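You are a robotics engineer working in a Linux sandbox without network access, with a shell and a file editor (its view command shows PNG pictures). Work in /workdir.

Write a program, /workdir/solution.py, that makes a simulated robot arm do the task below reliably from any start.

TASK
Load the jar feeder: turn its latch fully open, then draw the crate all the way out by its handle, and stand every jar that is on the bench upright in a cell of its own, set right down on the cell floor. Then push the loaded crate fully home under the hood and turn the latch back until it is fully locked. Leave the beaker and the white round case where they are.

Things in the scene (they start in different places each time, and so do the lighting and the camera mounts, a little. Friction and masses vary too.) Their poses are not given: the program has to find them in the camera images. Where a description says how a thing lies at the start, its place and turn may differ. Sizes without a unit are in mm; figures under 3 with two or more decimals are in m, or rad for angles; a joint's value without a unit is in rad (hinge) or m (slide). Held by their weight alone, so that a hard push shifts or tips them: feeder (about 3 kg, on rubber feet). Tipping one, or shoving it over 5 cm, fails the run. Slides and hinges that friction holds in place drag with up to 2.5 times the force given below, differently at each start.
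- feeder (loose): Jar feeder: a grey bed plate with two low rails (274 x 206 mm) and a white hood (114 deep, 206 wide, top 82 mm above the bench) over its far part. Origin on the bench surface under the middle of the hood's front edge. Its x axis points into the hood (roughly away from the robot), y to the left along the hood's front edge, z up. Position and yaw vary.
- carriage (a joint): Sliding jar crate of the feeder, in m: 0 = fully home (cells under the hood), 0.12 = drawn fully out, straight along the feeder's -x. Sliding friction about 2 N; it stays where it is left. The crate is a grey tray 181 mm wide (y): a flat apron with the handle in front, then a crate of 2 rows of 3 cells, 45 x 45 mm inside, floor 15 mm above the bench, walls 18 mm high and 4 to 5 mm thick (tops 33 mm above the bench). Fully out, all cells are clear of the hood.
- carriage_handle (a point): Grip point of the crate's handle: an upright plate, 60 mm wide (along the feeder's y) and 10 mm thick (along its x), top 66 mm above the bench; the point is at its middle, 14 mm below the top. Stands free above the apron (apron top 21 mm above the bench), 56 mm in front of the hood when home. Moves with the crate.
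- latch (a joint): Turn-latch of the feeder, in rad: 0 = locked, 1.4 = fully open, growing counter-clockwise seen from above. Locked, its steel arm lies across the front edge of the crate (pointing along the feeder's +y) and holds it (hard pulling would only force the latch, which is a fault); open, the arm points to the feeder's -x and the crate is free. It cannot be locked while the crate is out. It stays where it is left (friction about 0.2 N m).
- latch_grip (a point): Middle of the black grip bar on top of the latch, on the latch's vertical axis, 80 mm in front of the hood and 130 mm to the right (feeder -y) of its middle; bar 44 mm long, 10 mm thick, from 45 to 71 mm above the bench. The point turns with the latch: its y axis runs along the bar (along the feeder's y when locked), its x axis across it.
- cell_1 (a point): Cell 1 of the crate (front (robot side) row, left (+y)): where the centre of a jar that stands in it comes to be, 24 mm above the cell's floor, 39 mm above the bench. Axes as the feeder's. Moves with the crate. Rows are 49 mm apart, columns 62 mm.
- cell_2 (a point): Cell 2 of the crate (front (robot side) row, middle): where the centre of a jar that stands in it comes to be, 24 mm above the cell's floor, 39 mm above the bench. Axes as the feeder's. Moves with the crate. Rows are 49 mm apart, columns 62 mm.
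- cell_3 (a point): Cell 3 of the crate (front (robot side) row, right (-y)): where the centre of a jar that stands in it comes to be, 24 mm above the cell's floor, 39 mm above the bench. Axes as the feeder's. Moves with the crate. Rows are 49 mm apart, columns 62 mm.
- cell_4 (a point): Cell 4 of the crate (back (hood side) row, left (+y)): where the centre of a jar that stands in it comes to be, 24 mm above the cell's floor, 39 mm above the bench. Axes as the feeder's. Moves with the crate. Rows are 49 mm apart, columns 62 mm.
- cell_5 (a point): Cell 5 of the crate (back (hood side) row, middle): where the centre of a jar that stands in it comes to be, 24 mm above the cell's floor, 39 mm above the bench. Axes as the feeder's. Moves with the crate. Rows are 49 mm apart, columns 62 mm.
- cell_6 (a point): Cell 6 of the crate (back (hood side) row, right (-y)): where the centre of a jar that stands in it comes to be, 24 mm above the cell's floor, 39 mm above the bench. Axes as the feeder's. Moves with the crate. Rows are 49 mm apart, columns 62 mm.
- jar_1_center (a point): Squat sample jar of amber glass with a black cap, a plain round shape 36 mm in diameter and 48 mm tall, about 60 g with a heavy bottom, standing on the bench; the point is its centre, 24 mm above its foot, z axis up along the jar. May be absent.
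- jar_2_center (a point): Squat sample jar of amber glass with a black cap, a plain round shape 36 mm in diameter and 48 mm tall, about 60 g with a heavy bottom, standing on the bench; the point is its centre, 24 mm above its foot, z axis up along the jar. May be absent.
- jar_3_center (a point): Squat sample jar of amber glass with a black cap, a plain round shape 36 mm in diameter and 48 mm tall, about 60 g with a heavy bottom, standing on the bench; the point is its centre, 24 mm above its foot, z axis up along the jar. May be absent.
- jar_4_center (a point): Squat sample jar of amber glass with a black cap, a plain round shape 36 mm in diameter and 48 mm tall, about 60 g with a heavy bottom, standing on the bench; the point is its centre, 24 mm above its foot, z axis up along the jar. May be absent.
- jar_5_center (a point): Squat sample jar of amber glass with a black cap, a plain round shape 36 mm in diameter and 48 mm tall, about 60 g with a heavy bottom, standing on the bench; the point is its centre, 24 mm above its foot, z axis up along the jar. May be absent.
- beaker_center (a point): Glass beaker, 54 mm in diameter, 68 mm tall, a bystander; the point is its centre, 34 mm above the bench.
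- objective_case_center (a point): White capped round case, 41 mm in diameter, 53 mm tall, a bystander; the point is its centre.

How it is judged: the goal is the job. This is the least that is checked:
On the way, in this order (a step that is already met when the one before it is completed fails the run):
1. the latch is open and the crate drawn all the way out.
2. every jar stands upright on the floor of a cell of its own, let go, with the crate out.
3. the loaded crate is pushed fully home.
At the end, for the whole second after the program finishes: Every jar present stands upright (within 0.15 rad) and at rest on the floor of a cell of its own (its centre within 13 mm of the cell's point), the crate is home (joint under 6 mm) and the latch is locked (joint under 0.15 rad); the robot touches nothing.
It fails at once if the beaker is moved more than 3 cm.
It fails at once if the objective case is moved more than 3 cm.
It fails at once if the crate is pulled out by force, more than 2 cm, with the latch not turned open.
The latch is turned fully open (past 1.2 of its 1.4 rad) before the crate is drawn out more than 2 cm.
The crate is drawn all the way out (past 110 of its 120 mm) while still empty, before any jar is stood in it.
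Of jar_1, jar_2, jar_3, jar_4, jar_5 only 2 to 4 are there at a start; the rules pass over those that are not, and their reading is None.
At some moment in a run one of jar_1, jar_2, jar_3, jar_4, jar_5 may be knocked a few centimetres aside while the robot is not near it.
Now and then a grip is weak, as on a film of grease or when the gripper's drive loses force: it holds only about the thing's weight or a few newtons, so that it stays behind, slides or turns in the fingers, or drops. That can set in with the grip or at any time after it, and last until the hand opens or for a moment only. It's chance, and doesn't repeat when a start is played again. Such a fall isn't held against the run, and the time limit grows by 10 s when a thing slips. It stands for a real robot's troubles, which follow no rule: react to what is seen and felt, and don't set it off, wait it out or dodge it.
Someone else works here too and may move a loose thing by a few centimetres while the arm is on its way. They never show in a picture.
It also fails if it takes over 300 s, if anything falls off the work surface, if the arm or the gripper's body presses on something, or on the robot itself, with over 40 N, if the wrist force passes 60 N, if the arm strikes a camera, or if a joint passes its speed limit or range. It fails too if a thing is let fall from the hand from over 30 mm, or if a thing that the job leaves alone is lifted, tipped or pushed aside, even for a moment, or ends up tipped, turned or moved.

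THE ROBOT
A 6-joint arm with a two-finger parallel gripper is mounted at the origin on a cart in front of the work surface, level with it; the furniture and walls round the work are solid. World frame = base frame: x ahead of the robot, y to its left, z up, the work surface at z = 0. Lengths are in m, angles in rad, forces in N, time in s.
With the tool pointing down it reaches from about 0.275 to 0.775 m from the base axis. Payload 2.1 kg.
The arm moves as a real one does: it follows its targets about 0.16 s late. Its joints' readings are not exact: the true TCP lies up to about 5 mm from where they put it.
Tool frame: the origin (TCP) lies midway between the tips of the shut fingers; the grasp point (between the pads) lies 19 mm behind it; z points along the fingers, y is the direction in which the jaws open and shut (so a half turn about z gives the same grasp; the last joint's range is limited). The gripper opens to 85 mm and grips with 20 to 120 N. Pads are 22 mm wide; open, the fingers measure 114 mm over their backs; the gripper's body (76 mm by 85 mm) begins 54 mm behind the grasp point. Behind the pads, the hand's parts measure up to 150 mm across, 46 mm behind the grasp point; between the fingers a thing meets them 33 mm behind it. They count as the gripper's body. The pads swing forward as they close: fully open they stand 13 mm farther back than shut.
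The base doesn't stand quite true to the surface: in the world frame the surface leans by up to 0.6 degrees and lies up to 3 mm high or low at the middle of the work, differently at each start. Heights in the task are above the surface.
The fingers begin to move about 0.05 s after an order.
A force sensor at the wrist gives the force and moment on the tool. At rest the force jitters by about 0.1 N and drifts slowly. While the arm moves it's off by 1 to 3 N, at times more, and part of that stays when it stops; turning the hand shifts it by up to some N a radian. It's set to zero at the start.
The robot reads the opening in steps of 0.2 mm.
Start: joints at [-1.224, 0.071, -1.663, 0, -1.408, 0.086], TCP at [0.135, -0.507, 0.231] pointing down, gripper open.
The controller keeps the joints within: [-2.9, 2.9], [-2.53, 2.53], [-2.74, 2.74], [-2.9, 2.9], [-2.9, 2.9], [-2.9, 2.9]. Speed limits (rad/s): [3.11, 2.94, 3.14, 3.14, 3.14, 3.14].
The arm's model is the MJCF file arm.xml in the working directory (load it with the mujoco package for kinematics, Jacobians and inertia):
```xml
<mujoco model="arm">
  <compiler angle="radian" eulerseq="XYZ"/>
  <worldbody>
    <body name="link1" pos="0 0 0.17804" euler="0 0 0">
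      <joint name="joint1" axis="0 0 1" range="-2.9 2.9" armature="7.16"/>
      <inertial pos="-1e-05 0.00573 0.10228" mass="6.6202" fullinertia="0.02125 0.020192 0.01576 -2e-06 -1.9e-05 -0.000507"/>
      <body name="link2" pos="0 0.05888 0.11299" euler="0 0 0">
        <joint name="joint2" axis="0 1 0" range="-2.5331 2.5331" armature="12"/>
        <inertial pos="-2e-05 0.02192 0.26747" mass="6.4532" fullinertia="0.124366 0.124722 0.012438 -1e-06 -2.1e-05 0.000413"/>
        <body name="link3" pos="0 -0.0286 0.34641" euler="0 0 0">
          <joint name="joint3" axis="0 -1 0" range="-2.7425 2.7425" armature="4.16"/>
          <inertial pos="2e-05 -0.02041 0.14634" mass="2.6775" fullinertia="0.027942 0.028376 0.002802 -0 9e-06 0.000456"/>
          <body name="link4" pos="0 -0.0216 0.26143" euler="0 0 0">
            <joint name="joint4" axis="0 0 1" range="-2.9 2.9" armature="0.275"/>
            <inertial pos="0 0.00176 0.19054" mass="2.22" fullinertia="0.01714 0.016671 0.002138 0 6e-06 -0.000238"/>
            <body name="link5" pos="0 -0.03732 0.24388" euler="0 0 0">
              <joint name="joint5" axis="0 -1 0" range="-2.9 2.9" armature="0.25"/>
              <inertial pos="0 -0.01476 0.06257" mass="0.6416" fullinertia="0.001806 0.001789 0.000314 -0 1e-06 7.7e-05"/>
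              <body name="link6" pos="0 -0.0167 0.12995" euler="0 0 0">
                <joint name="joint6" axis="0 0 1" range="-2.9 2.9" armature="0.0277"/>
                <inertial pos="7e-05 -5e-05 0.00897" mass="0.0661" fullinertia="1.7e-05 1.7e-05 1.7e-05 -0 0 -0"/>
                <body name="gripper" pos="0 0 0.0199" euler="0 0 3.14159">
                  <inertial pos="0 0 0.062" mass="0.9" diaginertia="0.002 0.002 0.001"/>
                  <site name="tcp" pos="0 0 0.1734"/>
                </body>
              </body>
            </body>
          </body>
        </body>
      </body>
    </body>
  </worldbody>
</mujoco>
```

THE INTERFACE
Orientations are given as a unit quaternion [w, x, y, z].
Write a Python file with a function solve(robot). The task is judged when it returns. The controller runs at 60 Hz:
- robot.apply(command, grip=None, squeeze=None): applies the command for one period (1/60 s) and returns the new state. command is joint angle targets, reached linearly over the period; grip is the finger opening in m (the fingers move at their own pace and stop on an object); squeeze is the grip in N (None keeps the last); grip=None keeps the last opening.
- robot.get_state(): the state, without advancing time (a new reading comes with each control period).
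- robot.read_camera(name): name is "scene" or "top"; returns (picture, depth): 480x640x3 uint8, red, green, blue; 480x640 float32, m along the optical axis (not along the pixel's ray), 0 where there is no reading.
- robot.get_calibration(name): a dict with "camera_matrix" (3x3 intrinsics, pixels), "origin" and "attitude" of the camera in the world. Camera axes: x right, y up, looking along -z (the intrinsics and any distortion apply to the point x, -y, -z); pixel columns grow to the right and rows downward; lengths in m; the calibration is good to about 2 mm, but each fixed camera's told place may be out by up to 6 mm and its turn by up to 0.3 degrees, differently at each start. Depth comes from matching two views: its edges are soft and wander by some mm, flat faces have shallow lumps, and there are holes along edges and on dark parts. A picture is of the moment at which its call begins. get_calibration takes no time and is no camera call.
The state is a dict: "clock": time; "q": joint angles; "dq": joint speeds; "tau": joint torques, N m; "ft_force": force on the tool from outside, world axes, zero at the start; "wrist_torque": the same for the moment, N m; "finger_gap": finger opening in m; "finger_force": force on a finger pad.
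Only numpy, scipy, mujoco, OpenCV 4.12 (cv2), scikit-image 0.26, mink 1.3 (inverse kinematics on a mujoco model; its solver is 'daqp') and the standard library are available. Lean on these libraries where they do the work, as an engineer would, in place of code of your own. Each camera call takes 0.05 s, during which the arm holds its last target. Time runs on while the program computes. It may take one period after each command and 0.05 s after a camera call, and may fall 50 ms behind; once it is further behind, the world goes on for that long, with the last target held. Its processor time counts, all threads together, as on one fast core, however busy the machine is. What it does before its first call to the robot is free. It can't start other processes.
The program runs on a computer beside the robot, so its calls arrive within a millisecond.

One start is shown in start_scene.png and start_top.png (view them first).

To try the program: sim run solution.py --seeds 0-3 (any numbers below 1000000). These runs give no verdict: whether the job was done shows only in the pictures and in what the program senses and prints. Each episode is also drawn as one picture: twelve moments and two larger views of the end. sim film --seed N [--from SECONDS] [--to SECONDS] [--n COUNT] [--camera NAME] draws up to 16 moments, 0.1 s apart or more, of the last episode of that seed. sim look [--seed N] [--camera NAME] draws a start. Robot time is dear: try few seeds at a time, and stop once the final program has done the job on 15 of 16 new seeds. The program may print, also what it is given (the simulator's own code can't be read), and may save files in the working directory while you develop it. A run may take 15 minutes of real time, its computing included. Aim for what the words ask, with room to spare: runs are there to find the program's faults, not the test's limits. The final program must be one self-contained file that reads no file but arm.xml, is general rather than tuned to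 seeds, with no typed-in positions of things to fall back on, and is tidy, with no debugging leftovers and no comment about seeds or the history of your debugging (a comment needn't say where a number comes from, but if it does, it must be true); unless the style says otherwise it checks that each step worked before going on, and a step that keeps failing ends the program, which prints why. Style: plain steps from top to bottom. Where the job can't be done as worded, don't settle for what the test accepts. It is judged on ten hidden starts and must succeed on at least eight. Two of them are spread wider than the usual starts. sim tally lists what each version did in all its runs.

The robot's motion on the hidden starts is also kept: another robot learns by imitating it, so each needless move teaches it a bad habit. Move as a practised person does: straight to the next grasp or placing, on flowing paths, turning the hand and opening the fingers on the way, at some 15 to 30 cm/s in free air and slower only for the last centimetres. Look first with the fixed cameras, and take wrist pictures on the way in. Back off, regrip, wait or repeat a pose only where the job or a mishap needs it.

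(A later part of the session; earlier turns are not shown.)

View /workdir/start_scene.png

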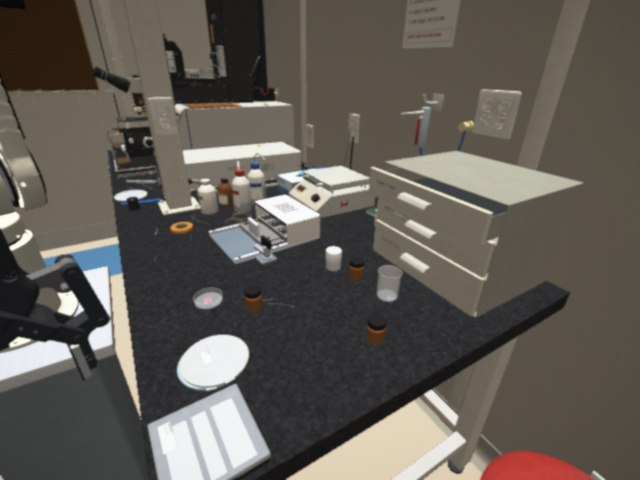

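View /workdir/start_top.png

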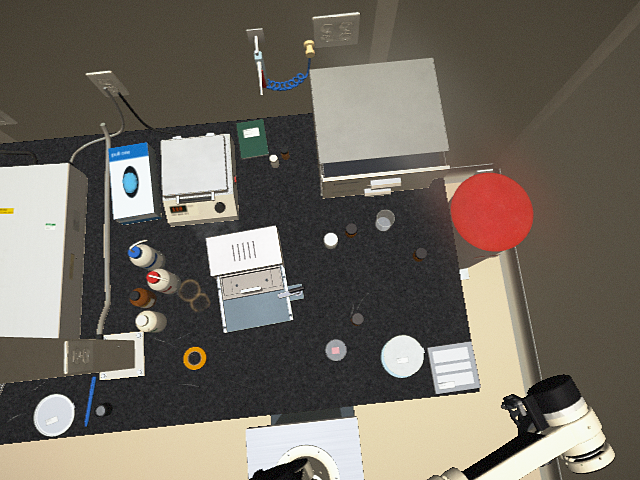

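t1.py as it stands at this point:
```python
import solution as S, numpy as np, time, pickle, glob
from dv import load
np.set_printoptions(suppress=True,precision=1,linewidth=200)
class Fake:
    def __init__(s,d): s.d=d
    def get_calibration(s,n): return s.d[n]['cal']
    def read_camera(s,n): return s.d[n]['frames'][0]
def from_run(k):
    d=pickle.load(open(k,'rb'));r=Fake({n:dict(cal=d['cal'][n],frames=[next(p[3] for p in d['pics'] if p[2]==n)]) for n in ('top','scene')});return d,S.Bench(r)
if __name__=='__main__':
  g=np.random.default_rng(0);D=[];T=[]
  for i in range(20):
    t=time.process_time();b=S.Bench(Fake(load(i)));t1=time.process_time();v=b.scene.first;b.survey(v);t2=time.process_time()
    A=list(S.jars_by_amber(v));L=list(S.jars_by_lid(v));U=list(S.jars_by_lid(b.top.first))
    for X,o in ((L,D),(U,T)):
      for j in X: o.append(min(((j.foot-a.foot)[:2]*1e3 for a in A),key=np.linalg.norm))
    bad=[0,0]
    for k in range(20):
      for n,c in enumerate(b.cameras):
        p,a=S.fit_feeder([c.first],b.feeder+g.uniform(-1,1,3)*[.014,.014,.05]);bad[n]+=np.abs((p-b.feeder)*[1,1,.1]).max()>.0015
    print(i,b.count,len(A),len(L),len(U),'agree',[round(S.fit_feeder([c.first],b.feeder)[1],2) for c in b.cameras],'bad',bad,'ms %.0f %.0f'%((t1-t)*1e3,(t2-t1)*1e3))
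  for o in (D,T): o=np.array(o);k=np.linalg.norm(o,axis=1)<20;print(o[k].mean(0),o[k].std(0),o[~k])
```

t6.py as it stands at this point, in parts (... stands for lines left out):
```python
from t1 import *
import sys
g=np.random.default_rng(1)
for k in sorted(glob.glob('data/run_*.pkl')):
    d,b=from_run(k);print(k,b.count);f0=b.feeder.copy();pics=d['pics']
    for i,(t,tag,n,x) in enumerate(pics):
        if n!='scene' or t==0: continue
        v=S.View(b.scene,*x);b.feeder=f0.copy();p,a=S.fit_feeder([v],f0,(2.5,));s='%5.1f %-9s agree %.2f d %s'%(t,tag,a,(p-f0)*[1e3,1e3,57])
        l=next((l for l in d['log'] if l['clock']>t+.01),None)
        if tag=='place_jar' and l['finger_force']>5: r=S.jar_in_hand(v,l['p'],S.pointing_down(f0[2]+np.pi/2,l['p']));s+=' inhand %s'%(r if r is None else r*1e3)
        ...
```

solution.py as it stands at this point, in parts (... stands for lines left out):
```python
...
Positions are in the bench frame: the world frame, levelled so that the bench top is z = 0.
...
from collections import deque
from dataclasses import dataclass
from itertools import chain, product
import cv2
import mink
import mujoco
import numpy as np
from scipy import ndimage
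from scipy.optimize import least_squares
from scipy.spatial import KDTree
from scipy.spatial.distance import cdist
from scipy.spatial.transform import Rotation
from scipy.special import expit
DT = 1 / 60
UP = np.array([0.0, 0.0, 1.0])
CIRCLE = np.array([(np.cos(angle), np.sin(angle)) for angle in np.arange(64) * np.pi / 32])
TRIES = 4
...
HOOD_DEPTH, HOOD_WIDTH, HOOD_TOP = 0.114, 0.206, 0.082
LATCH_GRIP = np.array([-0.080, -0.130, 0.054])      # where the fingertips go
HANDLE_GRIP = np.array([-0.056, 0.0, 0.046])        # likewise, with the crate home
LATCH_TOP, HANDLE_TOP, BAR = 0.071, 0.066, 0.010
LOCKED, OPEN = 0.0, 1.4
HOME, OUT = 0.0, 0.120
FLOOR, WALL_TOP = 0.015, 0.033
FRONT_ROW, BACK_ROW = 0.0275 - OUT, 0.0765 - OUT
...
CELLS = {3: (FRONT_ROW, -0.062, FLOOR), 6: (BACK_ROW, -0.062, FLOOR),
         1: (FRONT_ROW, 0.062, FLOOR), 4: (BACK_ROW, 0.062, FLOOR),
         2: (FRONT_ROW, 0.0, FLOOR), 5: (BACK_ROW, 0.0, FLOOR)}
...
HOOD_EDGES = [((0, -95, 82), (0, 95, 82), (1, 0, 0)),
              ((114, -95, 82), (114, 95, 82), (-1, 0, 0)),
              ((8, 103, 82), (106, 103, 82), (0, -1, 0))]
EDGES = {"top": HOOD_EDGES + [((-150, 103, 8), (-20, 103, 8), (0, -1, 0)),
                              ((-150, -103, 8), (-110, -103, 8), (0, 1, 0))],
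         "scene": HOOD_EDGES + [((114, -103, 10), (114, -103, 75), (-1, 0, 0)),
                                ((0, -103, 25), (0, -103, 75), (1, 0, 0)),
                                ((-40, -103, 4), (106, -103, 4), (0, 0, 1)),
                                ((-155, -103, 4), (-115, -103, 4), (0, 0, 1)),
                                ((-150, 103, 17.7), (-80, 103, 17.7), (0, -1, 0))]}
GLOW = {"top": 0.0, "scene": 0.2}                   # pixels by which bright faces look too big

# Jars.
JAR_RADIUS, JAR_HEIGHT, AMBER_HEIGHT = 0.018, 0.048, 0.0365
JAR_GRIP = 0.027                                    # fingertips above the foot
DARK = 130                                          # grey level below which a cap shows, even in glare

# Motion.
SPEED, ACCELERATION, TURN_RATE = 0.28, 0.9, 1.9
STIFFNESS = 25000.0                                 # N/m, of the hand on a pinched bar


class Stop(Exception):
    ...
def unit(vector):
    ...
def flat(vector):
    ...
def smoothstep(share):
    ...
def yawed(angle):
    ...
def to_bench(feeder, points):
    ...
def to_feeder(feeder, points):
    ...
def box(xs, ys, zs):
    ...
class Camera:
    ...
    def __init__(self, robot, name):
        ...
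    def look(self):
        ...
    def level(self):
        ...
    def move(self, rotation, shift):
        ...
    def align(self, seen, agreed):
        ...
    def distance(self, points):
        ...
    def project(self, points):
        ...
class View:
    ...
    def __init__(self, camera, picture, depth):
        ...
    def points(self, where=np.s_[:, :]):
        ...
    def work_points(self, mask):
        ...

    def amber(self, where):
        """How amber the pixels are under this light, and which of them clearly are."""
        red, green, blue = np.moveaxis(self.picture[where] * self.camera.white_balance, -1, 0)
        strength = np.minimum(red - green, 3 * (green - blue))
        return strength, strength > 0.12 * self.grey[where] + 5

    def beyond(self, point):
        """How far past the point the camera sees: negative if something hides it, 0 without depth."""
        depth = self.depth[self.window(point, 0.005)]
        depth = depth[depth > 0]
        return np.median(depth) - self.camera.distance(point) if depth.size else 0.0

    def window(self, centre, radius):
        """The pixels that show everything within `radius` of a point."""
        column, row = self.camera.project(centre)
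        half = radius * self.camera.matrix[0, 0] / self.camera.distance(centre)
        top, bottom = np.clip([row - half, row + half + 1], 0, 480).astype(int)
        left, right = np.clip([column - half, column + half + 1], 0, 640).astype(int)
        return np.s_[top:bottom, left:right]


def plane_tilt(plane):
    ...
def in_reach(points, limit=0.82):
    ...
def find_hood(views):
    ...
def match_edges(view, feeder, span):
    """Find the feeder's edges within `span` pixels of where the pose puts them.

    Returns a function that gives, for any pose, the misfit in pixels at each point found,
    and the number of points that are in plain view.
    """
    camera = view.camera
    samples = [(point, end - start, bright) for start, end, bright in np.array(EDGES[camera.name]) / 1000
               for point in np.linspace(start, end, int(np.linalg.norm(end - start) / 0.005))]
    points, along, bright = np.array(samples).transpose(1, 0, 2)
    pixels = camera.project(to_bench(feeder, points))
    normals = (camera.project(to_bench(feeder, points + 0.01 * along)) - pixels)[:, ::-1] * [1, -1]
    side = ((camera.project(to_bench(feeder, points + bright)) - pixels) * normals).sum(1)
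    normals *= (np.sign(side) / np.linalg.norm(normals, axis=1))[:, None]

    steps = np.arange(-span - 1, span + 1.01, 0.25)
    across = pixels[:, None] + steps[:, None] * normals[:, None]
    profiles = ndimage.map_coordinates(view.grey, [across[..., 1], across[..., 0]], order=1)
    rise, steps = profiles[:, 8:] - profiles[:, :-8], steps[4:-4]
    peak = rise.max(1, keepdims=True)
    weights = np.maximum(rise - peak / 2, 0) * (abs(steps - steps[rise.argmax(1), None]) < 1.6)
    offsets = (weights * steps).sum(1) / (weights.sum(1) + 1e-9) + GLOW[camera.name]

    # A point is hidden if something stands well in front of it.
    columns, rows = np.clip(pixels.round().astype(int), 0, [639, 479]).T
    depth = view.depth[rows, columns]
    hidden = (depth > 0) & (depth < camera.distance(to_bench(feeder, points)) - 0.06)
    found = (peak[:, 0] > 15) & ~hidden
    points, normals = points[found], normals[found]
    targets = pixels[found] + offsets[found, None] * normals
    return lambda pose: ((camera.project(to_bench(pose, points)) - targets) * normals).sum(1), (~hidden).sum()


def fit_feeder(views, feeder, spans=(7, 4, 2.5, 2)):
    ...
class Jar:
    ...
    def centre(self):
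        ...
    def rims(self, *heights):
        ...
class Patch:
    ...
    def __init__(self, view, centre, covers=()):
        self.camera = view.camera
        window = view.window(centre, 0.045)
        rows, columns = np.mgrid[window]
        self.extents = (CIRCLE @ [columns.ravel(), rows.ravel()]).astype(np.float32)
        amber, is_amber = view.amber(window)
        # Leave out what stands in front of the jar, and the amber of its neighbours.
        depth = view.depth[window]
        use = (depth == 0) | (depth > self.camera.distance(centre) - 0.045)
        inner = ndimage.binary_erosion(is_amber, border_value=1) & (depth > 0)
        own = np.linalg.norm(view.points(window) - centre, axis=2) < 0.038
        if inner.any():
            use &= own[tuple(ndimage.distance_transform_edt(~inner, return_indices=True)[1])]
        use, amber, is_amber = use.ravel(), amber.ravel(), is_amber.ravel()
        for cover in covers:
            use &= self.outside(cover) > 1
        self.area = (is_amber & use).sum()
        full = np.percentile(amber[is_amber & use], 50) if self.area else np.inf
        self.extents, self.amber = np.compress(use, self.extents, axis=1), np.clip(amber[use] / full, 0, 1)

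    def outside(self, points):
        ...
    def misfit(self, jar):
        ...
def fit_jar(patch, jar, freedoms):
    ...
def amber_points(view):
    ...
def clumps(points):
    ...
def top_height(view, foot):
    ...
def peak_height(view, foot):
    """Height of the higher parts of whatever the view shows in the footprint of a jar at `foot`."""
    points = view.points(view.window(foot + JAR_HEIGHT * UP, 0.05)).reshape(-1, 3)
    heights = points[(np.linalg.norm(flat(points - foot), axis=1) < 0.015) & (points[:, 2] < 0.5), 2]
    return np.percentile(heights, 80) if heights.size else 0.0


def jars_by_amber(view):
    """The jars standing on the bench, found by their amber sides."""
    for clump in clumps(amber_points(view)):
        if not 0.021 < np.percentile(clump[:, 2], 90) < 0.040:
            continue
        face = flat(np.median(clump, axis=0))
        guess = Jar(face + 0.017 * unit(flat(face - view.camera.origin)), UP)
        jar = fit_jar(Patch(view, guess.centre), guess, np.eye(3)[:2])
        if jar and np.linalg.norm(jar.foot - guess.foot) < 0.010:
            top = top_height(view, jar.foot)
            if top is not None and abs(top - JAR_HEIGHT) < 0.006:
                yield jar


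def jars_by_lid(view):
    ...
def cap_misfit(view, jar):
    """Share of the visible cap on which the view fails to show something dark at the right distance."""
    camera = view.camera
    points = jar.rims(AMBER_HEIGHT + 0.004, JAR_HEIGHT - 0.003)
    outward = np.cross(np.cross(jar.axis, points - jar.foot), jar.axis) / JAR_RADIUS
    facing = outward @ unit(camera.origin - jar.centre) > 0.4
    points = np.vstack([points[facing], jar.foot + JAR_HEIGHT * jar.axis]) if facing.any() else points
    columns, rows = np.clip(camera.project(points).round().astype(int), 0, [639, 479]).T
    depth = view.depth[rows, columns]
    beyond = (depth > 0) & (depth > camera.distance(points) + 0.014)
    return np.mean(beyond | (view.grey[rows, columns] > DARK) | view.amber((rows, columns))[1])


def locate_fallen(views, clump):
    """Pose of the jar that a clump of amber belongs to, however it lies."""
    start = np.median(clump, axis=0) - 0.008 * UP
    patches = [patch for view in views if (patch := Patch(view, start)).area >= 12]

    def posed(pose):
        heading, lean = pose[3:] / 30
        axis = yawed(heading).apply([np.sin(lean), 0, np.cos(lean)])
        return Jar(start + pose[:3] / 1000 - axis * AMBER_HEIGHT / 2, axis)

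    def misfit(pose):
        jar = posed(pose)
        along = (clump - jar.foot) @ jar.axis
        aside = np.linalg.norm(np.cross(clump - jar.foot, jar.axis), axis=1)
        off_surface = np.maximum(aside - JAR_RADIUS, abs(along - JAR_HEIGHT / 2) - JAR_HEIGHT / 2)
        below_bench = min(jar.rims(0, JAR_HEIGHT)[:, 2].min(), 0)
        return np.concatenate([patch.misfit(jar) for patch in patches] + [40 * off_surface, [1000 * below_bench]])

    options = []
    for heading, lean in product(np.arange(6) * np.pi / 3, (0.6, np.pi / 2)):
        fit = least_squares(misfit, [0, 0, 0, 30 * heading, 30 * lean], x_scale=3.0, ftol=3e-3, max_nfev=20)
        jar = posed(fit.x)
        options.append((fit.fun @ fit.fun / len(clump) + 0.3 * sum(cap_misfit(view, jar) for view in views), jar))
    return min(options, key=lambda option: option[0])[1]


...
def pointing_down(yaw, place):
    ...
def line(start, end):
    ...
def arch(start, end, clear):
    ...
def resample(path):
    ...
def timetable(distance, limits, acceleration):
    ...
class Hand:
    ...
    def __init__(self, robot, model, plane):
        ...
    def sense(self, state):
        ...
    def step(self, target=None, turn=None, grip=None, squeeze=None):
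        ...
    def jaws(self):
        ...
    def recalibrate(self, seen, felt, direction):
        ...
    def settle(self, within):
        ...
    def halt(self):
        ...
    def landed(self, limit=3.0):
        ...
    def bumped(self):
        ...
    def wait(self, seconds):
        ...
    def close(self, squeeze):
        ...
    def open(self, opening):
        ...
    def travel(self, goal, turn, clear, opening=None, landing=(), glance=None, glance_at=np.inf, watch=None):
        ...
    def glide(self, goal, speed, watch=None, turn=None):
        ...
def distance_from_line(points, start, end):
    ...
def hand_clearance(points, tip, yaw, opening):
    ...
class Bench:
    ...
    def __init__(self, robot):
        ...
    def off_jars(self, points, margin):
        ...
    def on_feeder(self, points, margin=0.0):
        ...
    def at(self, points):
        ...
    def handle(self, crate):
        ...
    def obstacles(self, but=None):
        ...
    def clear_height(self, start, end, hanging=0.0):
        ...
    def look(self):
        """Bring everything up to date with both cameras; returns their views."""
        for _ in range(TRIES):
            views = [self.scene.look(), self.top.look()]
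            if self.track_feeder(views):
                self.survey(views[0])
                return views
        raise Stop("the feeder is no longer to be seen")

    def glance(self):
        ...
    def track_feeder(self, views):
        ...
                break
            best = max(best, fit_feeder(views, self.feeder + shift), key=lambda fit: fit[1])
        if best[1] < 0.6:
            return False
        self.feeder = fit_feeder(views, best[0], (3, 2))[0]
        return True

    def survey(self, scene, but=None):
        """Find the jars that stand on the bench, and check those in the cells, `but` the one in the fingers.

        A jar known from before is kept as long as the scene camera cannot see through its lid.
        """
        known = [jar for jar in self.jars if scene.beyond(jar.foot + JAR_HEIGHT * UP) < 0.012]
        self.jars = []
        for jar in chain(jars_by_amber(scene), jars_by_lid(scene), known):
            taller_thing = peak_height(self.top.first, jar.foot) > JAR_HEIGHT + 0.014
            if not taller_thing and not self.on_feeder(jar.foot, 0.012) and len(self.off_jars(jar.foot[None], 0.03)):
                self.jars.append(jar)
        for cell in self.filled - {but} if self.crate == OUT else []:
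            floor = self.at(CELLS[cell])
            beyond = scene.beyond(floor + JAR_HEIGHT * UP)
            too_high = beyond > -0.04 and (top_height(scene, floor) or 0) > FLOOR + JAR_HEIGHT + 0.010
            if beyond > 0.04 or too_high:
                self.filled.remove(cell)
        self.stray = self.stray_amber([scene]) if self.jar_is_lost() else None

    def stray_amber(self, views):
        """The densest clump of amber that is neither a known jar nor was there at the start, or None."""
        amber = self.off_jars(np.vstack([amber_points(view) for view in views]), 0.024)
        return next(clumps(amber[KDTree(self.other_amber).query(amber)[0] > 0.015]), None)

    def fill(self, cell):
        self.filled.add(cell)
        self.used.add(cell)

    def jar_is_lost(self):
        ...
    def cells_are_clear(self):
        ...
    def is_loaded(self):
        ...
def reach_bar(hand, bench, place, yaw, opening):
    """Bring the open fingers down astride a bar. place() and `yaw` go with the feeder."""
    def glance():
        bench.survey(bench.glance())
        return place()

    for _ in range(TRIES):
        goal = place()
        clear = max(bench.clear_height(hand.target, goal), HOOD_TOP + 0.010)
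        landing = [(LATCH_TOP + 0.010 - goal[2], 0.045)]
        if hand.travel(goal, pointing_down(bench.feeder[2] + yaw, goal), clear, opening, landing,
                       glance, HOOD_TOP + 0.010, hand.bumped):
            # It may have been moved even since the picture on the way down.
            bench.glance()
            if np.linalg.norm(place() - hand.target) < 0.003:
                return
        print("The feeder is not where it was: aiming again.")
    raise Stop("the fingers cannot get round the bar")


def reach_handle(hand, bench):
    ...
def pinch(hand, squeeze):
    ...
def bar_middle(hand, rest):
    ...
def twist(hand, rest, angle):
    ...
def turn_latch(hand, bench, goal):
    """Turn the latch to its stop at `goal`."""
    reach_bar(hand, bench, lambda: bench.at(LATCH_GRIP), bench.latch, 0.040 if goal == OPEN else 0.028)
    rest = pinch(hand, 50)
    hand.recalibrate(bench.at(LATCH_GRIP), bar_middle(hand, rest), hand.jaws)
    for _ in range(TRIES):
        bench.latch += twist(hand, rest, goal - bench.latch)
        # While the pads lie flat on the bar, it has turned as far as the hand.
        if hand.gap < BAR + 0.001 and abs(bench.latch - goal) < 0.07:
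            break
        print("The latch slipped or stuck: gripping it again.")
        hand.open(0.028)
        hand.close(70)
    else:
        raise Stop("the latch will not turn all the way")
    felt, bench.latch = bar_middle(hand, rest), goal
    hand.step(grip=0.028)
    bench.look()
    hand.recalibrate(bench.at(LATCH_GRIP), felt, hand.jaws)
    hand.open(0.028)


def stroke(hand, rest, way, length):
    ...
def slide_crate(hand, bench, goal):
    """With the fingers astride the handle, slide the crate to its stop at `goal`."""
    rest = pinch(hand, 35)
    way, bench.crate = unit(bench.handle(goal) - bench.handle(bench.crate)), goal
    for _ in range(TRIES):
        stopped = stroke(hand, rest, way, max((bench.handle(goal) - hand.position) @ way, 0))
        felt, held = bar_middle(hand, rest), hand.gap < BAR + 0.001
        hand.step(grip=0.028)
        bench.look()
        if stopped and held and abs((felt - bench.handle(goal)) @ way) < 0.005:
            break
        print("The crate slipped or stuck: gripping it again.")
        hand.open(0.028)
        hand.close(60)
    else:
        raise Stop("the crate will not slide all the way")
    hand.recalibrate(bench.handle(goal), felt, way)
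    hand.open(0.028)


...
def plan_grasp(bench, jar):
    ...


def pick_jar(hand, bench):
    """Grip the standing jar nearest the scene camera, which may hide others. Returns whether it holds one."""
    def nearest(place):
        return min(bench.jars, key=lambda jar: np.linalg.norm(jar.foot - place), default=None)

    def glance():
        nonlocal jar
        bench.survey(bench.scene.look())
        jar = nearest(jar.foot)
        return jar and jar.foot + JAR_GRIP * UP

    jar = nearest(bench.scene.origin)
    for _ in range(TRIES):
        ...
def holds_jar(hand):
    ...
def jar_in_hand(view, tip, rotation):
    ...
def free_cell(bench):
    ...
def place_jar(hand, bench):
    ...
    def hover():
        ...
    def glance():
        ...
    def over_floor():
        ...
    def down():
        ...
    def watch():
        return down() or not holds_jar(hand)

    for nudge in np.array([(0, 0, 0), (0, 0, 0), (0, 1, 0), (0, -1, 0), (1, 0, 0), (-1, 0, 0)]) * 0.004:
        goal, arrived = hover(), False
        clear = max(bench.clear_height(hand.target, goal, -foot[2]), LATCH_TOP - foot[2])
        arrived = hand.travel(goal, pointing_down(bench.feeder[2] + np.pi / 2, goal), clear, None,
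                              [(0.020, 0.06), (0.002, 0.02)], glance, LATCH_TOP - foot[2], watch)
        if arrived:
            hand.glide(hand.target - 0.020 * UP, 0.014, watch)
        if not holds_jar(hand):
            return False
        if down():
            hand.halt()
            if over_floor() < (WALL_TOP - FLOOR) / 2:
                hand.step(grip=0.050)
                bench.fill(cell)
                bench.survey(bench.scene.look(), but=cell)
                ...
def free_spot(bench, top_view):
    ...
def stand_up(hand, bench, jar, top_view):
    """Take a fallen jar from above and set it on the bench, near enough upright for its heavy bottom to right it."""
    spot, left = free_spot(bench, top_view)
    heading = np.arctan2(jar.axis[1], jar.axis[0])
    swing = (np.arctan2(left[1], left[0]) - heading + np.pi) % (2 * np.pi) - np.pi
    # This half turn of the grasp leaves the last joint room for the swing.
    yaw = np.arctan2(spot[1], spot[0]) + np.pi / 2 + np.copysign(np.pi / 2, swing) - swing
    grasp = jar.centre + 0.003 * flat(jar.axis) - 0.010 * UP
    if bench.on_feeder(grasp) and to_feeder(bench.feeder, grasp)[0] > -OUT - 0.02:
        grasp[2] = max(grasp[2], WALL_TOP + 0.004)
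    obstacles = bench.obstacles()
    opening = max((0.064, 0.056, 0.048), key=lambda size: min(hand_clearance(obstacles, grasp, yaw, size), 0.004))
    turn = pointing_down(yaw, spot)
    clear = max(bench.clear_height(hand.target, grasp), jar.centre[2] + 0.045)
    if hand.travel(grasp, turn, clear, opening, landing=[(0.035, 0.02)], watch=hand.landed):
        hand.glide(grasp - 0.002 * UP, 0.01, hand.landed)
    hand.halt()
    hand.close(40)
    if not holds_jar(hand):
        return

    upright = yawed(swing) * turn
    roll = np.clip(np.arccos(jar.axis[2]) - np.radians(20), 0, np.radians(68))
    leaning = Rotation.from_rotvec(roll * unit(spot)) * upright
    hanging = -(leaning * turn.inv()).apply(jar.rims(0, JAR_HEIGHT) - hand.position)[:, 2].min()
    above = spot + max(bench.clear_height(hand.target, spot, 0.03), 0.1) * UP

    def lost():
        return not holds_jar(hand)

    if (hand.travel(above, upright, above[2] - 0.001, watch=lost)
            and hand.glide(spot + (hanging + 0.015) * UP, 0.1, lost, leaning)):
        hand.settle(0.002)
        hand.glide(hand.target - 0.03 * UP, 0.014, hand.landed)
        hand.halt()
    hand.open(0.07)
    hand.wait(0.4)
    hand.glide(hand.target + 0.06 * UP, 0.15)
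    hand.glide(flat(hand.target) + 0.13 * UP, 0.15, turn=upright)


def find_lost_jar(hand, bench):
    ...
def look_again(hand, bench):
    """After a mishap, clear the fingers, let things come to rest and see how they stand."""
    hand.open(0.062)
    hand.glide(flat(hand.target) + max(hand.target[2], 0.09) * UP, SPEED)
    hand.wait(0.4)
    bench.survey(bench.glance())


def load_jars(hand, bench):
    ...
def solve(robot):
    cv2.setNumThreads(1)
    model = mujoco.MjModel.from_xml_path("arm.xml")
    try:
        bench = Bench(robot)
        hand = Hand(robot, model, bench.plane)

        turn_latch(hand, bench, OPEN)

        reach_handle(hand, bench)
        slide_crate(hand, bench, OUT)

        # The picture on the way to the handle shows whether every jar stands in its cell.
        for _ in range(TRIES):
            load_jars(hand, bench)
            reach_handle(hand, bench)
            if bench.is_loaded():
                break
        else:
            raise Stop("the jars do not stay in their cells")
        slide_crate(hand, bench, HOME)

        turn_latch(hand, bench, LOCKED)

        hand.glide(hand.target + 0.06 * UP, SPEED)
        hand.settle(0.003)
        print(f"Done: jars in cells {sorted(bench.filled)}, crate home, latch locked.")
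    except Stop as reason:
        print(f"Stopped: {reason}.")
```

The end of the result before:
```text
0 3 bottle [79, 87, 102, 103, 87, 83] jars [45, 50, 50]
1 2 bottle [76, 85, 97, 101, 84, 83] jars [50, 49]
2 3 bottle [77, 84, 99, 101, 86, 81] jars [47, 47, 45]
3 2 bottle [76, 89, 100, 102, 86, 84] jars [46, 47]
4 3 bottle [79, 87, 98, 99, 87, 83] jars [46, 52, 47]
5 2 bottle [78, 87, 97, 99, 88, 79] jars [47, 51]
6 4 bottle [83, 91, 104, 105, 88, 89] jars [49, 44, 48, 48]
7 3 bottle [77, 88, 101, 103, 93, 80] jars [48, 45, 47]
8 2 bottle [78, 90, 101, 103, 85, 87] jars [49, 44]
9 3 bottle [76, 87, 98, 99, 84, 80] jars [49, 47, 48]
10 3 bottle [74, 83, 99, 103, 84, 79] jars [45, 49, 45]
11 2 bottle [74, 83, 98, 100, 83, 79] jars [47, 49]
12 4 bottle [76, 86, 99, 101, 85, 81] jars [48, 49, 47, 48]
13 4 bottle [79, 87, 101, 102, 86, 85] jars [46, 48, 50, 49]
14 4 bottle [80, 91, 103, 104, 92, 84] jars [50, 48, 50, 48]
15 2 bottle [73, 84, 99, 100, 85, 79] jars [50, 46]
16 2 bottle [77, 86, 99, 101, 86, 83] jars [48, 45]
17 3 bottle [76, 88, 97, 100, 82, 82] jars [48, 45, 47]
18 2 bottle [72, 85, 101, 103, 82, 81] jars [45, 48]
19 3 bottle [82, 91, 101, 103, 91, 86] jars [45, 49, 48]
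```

```bash
cd /workdir; sim run solution.py --seeds 101-108
```

```text
seed 101: ran (67.19 s, 0.54 s of it while the program computed)
  peaks (forces smoothed over 0.04 s; joint_speed as a share of its limit): {'wrist_N': 19.94, 'joint_speed': 0.7}; upsets: ['jar_1 knocked at 32.5 s']
  printed:
    A jar has fallen over: standing it up.
    Done: jars in cells [2, 3, 4, 6], crate home, latch locked.
seed 102: ran (40.28 s, 0.07 s of it while the program computed)
  peaks (forces smoothed over 0.04 s; joint_speed as a share of its limit): {'wrist_N': 20.61, 'joint_speed': 0.69}; upsets: ['feeder was moved 26 mm at 2.3 s', 'jar_4 knocked at 11.6 s']
  printed:
    The feeder is not where it was: aiming again.
    Done: jars in cells [1, 3, 6], crate home, latch locked.
seed 103: ran (32.71 s, 0.07 s of it while the program computed)
  peaks (forces smoothed over 0.04 s; joint_speed as a share of its limit): {'wrist_N': 17.8, 'joint_speed': 0.72}; upsets: ['feeder was moved 18 mm at 2.2 s', 'jar_4 knocked at 31.4 s']
  printed:
    The feeder is not where it was: aiming again.
    Done: jars in cells [3, 6], crate home, latch locked.
seed 104: ran (39.44 s, 0.06 s of it while the program computed)
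  peaks (forces smoothed over 0.04 s; joint_speed as a share of its limit): {'wrist_N': 18.63, 'joint_speed': 0.69}; upsets: ['jar_1 knocked at 38.1 s']
  printed:
    Done: jars in cells [1, 3, 6], crate home, latch locked.
seed 105: ran (34.59 s, 0.06 s of it while the program computed)
  peaks (forces smoothed over 0.04 s; joint_speed as a share of its limit): {'wrist_N': 33.22, 'joint_speed': 0.68}; upsets: ['feeder was moved 29 mm at 2.4 s']
  printed:
    The feeder is not where it was: aiming again.
    The feeder is not where it was: aiming again.
    Done: jars in cells [3, 6], crate home, latch locked.
seed 106: ran (46.01 s, 0.06 s of it while the program computed)
  peaks (forces smoothed over 0.04 s; joint_speed as a share of its limit): {'wrist_N': 17.29, 'joint_speed': 0.67}
  printed:
    Done: jars in cells [1, 3, 4, 6], crate home, latch locked.
seed 107: ran (49.84 s, 0.07 s of it while the program computed)
  peaks (forces smoothed over 0.04 s; joint_speed as a share of its limit): {'wrist_N': 18.46, 'joint_speed': 0.68}
  printed:
    The jar is not in the hand: looking for it.
    Done: jars in cells [1, 3, 4, 6], crate home, latch locked.
seed 108: ran (39.97 s, 0.07 s of it while the program computed)
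  peaks (forces smoothed over 0.04 s; joint_speed as a share of its limit): {'wrist_N': 17.09, 'joint_speed': 0.67}; upsets: ['jar_1 was moved 27 mm at 12.6 s']
  printed:
    Done: jars in cells [1, 3, 6], crate home, latch locked.
seed 101 drawn, picture: /workdir/pics/film_56_101.png
seed 102 drawn, picture: /workdir/pics/film_56_102.png
seed 103 drawn, picture: /workdir/pics/film_56_103.png
seed 104 drawn, picture: /workdir/pics/film_56_104.png
seed 105 drawn, picture: /workdir/pics/film_56_105.png
seed 106 drawn, picture: /workdir/pics/film_56_106.png
seed 107 drawn, picture: /workdir/pics/film_56_107.png
seed 108 drawn, picture: /workdir/pics/film_56_108.png
8 run
```

```bash
cd /workdir; sim film --seed 101 --from 32.3 --to 33.5 --n 12 --camera top; sim film --seed 104 --from 37.8 --to 39.4 --n 12; python - <<'E'
import cv2,glob,numpy as np
a=cv2.imread(sorted(glob.glob('pics/part_*_101.png'))[-1]);b=cv2.imread(sorted(glob.glob('pics/part_*_104.png'))[-1])
def tiles(a,sl,f): 
    T=[cv2.resize(a[r*225:(r+1)*225,c*300:(c+1)*300][sl],None,fx=f,fy=f,interpolation=cv2.INTER_CUBIC) for r in range(3) for c in range(4)];return np.vstack([np.hstack(T[:6]),np.hstack(T[6:])])
cv2.imwrite('pics/zoom.png',np.vstack([tiles(a,np.s_[90:170,80:160],4),tiles(b,np.s_[85:135,95:145],6.4)]))
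E
```

View /workdir/pics/zoom.png

View /workdir/pics/film_56_101.png

```text
picture: /workdir/pics/part_6_101.png
picture: /workdir/pics/part_7_104.png
```

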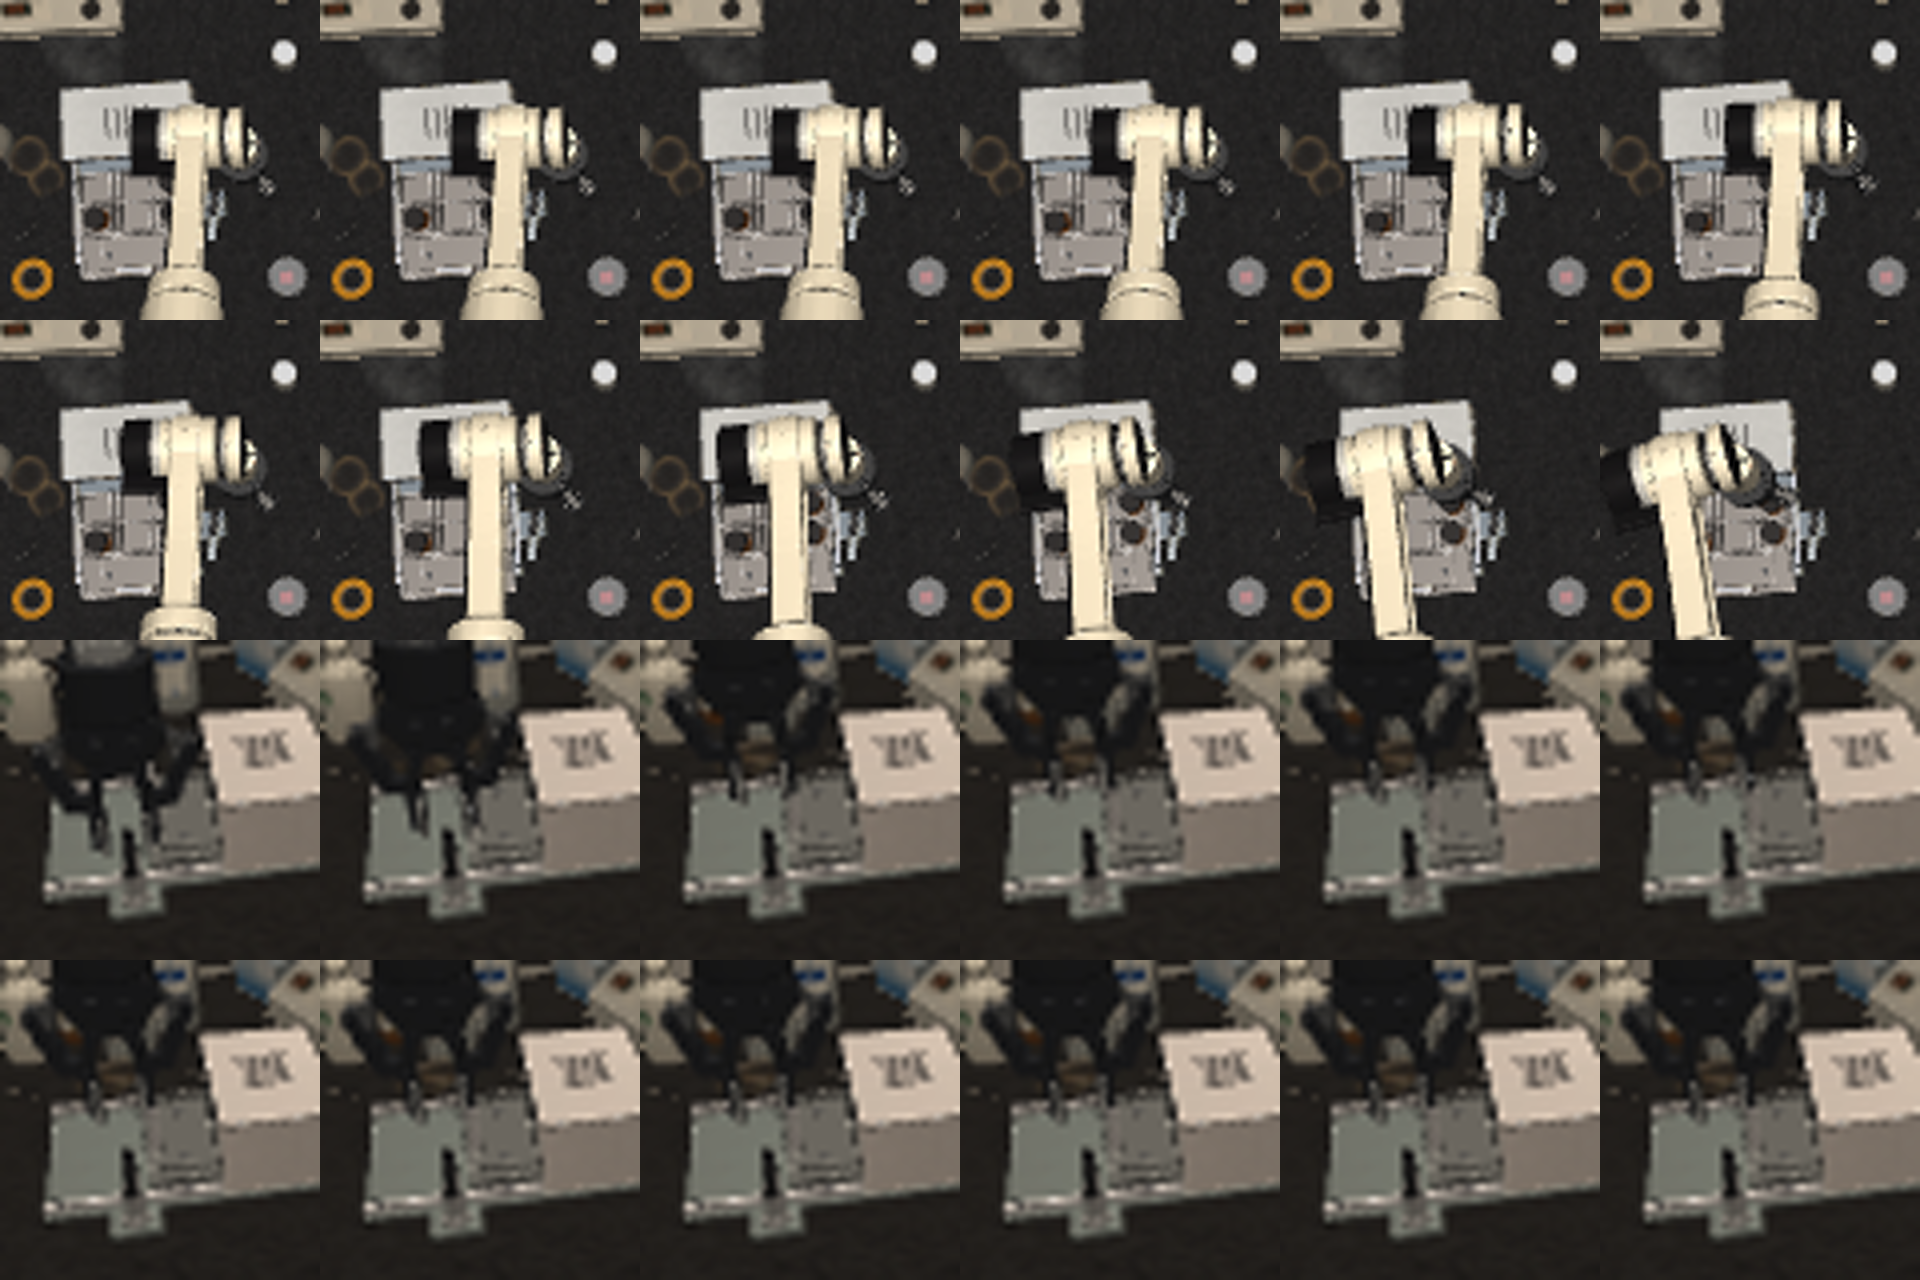

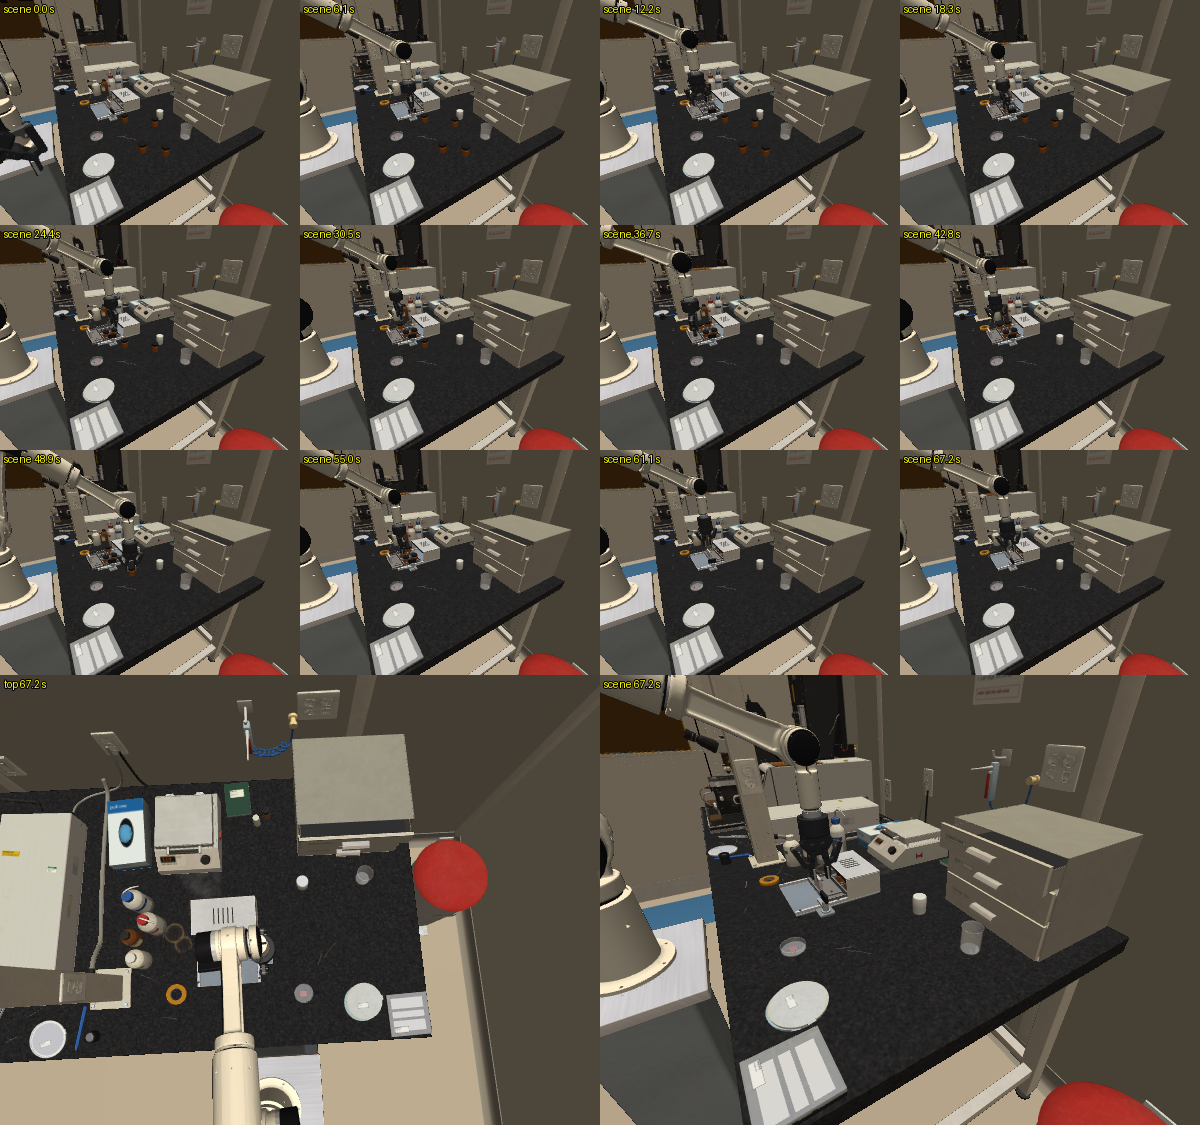

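```bash
cd /workdir; export OMP_NUM_THREADS=1 OPENBLAS_NUM_THREADS=1; cp solution.py old/solution_a.py; python - <<'E'
exec(open('ed.py').read())
rep('''def jars_by_amber(''','''def lid_faults(view, foot):
    """Share of the middle of an upright jar's lid on which the view shows amber, or nothing, instead."""
    points = foot + JAR_HEIGHT * UP + np.c_[np.vstack([0.005 * CIRCLE[::16], 0.010 * CIRCLE[::8]]), np.zeros(12)]
    beyond, pixels = view.sample(points)
    return np.mean((beyond > -0.04) & (view.amber(pixels)[1] | (beyond > 0.025)))


def jars_by_amber(''')
between("    def beyond(self","    def window(",'''    def sample(self, points):
        """How far past each point the camera sees (negative if it is hidden, 0 without depth), and its pixel."""
        columns, rows = np.clip(self.camera.project(points).round().astype(int), 0, [639, 479]).T
        depth = self.depth[rows, columns]
        return np.where(depth > 0, depth - self.camera.distance(points), 0), (rows, columns)

''')
between("    columns, rows = np.clip(pixels.round()","    found = (peak",'''    hidden = view.sample(to_bench(feeder, points))[0] < -0.06
''')
between("    columns, rows = np.clip(camera.project(points).round().astype(int), 0, [639, 479]).T\n    depth = view.depth[rows, columns]\n    beyond","\n\ndef locate_fallen",'''    beyond, pixels = view.sample(points)
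    return np.mean((beyond > 0.014) | (view.grey[pixels] > DARK) | view.amber(pixels)[1])
''')
rep("    camera = view.camera\n    points = jar.rims(AMBER_HEIGHT + 0.004","    points = jar.rims(AMBER_HEIGHT + 0.004");rep("unit(camera.origin - jar.centre)","unit(view.camera.origin - jar.centre)")
rep('''    points = foot + JAR_HEIGHT * UP + np.c_[np.vstack([0.005 * CIRCLE[::16], 0.010 * CIRCLE[::8]]), np.zeros(12)]
    beyond, pixels = view.sample(points)
''','''    beyond, pixels = view.sample(foot + LID)
''')
rep("DARK = 130 ","LID = np.c_[np.vstack([0.005 * CIRCLE[::16], 0.010 * CIRCLE[::8]]), np.full(12, JAR_HEIGHT)]\nDARK = 130 ")
rep("scene.beyond(jar.foot + JAR_HEIGHT * UP) < 0.012","np.median(scene.sample(jar.foot + LID)[0]) < 0.012")
between("        for cell in self.filled - {but}","    def stray_amber",'''        self.stray = self.stray_amber([scene]) if self.jar_is_lost() else None

    def check_cells(self, view):
        """Strike off the cells in which the view shows the jar gone, leaning or standing too high."""
        for cell in list(self.filled) if self.crate == OUT else []:
            floor = self.at(CELLS[cell])
            in_view = np.median(view.sample(floor + LID)[0]) > -0.04
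            too_high = in_view and (top_height(view, floor) or 0) > FLOOR + JAR_HEIGHT + 0.010
            if too_high or lid_faults(view, floor) > 0.35:
                self.filled.remove(cell)

''')
rep("def survey(self, scene, but=None):","def survey(self, scene):")
rep("Find the jars that stand on the bench, and check those in the cells, `but` the one in the fingers.","Find the jars that stand on the bench.")
rep(", but=cell)",")")
rep('''            if self.track_feeder(views):
''','''            if self.track_feeder(views):
                for view in views:
                    self.check_cells(view)
''')
rep('''            bench.glance()
            if np.linalg.norm(place()''','''            bench.look()
            if np.linalg.norm(place()''')
rep('''    hand.wait(0.4)
    bench.survey(bench.glance())''','''    hand.wait(0.4)
    bench.look()''')
rep('''    def glance():
        bench.survey(bench.glance())
        return place()''','''    def glance():
        bench.glance()
        return place()''')
rep("# The picture on the way to the handle shows whether","# The pictures taken at the handle show whether")
rep('''        hand.glide(hand.target + 0.06 * UP, SPEED)
        hand.settle(0.003)
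''','''        # Lift the hand clear and let everything come to rest.
        hand.glide(hand.target + 0.06 * UP, SPEED)
        hand.wait(0.7)
''')
save()
E
cat > t9.py <<'E'
from t1 import *
for k in sorted(glob.glob('old/run_*.pkl')+glob.glob('data/run_*.pkl')):
    d,b=from_run(k);b.feeder=d['feeder'];print(k)
    for t,tag,n,x in d['pics'][2:]:
        if t<15 or tag=='end': continue
        v=S.View(b.top if n=='top' else b.scene,*x)
        print('  %.1f %-13s %-5s'%(t,tag,n),' '.join('%d:%.2f'%(c,S.lid_faults(v,b.at(f))) for c,f in S.CELLS.items()))
E
python t9.py; python t1.py | cut -c1-12 | head -20 | tr '\n' '|'
```

```text
data/run_3306571.pkl
data/run_3410840.pkl
data/run_3432409.pkl
  24.9 look_again    scene 3:0.00 6:1.00 1:0.42 4:0.92 2:0.92 5:1.00
  28.2 find_lost_jar scene 3:0.08 6:1.00 1:0.08 4:1.00 2:0.92 5:1.00
  28.2 find_lost_jar top   3:0.00 6:1.00 1:0.67 4:1.00 2:1.00 5:1.00
  40.3 look_again    scene 3:0.08 6:1.00 1:1.00 4:1.00 2:1.00 5:1.00
data/run_3458749.pkl
  25.6 look_again    scene 3:0.00 6:0.92 1:0.00 4:1.00 2:1.00 5:1.00
  29.1 find_lost_jar scene 3:0.08 6:0.92 1:0.00 4:1.00 2:1.00 5:0.92
  29.1 find_lost_jar top   3:0.00 6:1.00 1:0.42 4:1.00 2:1.00 5:1.00
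  40.1 look_again    scene 3:0.08 6:1.00 1:1.00 4:1.00 2:1.00 5:0.92
  40.1 look_again    top   3:0.00 6:1.00 1:1.00 4:1.00 2:1.00 5:1.00
data/run_3522945.pkl
data/run_3588676.pkl
  22.7 look_again    scene 3:1.00 6:0.75 1:1.00 4:1.00 2:1.00 5:0.92
  30.9 find_lost_jar scene 3:0.00 6:1.00 1:1.00 4:1.00 2:1.00 5:1.00
  30.9 find_lost_jar top   3:0.00 6:1.00 1:1.00 4:1.00 2:1.00 5:1.00
  43.9 look_again    scene 3:0.00 6:0.00 1:1.00 4:1.00 2:1.00 5:0.00
  43.9 look_again    top   3:0.00 6:1.00 1:0.92 4:1.00 2:1.00 5:1.00
data/run_3652424.pkl
  23.4 look_again    scene 3:0.75 6:1.00 1:0.50 4:0.00 2:0.83 5:0.58
  36.4 find_lost_jar scene 3:0.00 6:0.17 1:1.00 4:1.00 2:1.00 5:0.92
  36.4 find_lost_jar top   3:0.00 6:0.00 1:1.00 4:1.00 2:1.00 5:1.00
  50.2 look_again    scene 3:0.00 6:0.00 1:1.00 4:1.00 2:1.00 5:1.00
data/run_3694272.pkl
data/run_3801652.pkl
data/run_3821219.pkl
old/run_3410840.pkl
old/run_3436461.pkl
  15.7 place_jar     scene 3:1.00 6:0.92 1:0.67 4:0.17 2:0.50 5:0.67
  18.1 pick_jar      scene 3:0.00 6:0.92 1:0.00 4:0.33 2:0.00 5:0.83
  20.3 place_jar     scene 3:0.00 6:1.00 1:1.00 4:0.08 2:1.00 5:0.00
  22.9 pick_jar      scene 3:0.00 6:0.00 1:1.00 4:1.00 2:1.00 5:1.00
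  25.8 place_jar     scene 3:0.00 6:0.00 1:1.00 4:1.00 2:1.00 5:1.00
  28.8 pick_jar      scene 3:0.00 6:0.00 1:0.17 4:1.00 2:1.00 5:1.00
  31.5 place_jar     scene 3:0.00 6:0.00 1:0.17 4:1.00 2:1.00 5:1.00
  34.2 reach_bar     scene 3:0.00 6:0.08 1:0.00 4:0.00 2:1.00 5:1.00
  35.5               top   3:0.00 6:0.00 1:0.00 4:0.00 2:1.00 5:1.00
  37.2               top   3:1.00 6:0.92 1:0.75 4:0.00 2:0.00 5:0.00
  37.2               scene 3:1.00 6:1.00 1:0.42 4:0.42 2:1.00 5:0.08
  38.5 reach_bar     scene 3:1.00 6:1.00 1:0.58 4:0.00 2:1.00 5:0.25
  41.6               top   3:0.00 6:0.00 1:0.25 4:0.00 2:0.00 5:0.00
  41.6               scene 3:0.00 6:0.00 1:0.00 4:0.00 2:0.25 5:0.00
old/run_3639170.pkl
  17.3 place_jar     scene 3:1.00 6:1.00 1:0.08 4:0.83 2:0.17 5:0.92
  20.3 pick_jar      scene 3:0.08 6:0.58 1:1.00 4:1.00 2:1.00 5:0.92
  23.2 place_jar     scene 3:0.08 6:1.00 1:1.00 4:0.00 2:1.00 5:0.25
  26.2 pick_jar      scene 3:0.00 6:0.00 1:1.00 4:1.00 2:1.00 5:1.00
  29.5 place_jar     scene 3:0.00 6:0.00 1:1.00 4:1.00 2:1.00 5:1.00
  32.2 pick_jar      scene 3:0.00 6:0.00 1:0.25 4:0.25 2:1.00 5:1.00
  34.7 place_jar     scene 3:0.00 6:0.00 1:0.08 4:1.00 2:1.00 5:1.00
  37.8 reach_bar     scene 3:0.00 6:0.00 1:0.25 4:0.00 2:1.00 5:1.00
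  39.1               top   3:0.00 6:0.00 1:0.00 4:0.00 2:1.00 5:1.00
  40.7               top   3:1.00 6:0.92 1:1.00 4:0.00 2:0.00 5:0.00
  40.7               scene 3:1.00 6:1.00 1:0.17 4:0.25 2:0.92 5:0.00
  42.2 reach_bar     scene 3:0.92 6:1.00 1:0.67 4:0.83 2:0.67 5:0.58
  45.2               top   3:0.00 6:0.00 1:0.00 4:0.25 2:0.00 5:0.00
  45.2               scene 3:0.00 6:0.00 1:0.00 4:0.00 2:0.00 5:0.08
old/run_3714046.pkl
  15.3 place_jar     scene 3:1.00 6:0.83 1:1.00 4:0.00 2:1.00 5:0.08
  18.1 pick_jar      scene 3:0.00 6:1.00 1:0.92 4:1.00 2:1.00 5:0.83
  20.6 place_jar     scene 3:0.00 6:0.83 1:1.00 4:1.00 2:1.00 5:1.00
  23.0 pick_jar      scene 3:0.00 6:0.00 1:1.00 4:0.92 2:1.00 5:0.17
  25.5 place_jar     scene 3:0.00 6:0.25 1:1.00 4:1.00 2:1.00 5:0.92
  28.1 reach_bar     scene 3:0.00 6:0.17 1:0.17 4:1.00 2:1.00 5:1.00
  30.9               top   3:1.00 6:1.00 1:1.00 4:0.00 2:0.08 5:0.00
  30.9               scene 3:1.00 6:0.92 1:1.00 4:0.00 2:0.83 5:0.00
  32.4 reach_bar     scene 3:1.00 6:0.25 1:1.00 4:0.75 2:1.00 5:0.00
  35.5               top   3:0.00 6:0.00 1:0.58 4:0.33 2:0.00 5:0.00
  35.5               scene 3:0.50 6:0.00 1:0.42 4:0.00 2:0.33 5:0.00
0 3 3 3 3 ag|1 2 2 2 2 ag|2 3 3 3 3 ag|3 2 2 2 2 ag|4 3 3 3 3 ag|5 2 2 2 2 ag|6 4 4 4 4 ag|7 3 3 3 3 ag|8 2 2 2 2 ag|9 3 3 3 3 ag|10 3 3 3 3 a|11 2 2 2 2 a|12 4 4 4 4 a|13 4 4 2 4 a|14 4 4 4 4 a|15 2 2 2 2 a|16 2 2 2 2 a|17 3 3 3 3 a|18 2 2 2 2 a|19 3 3 2 3 a|
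```

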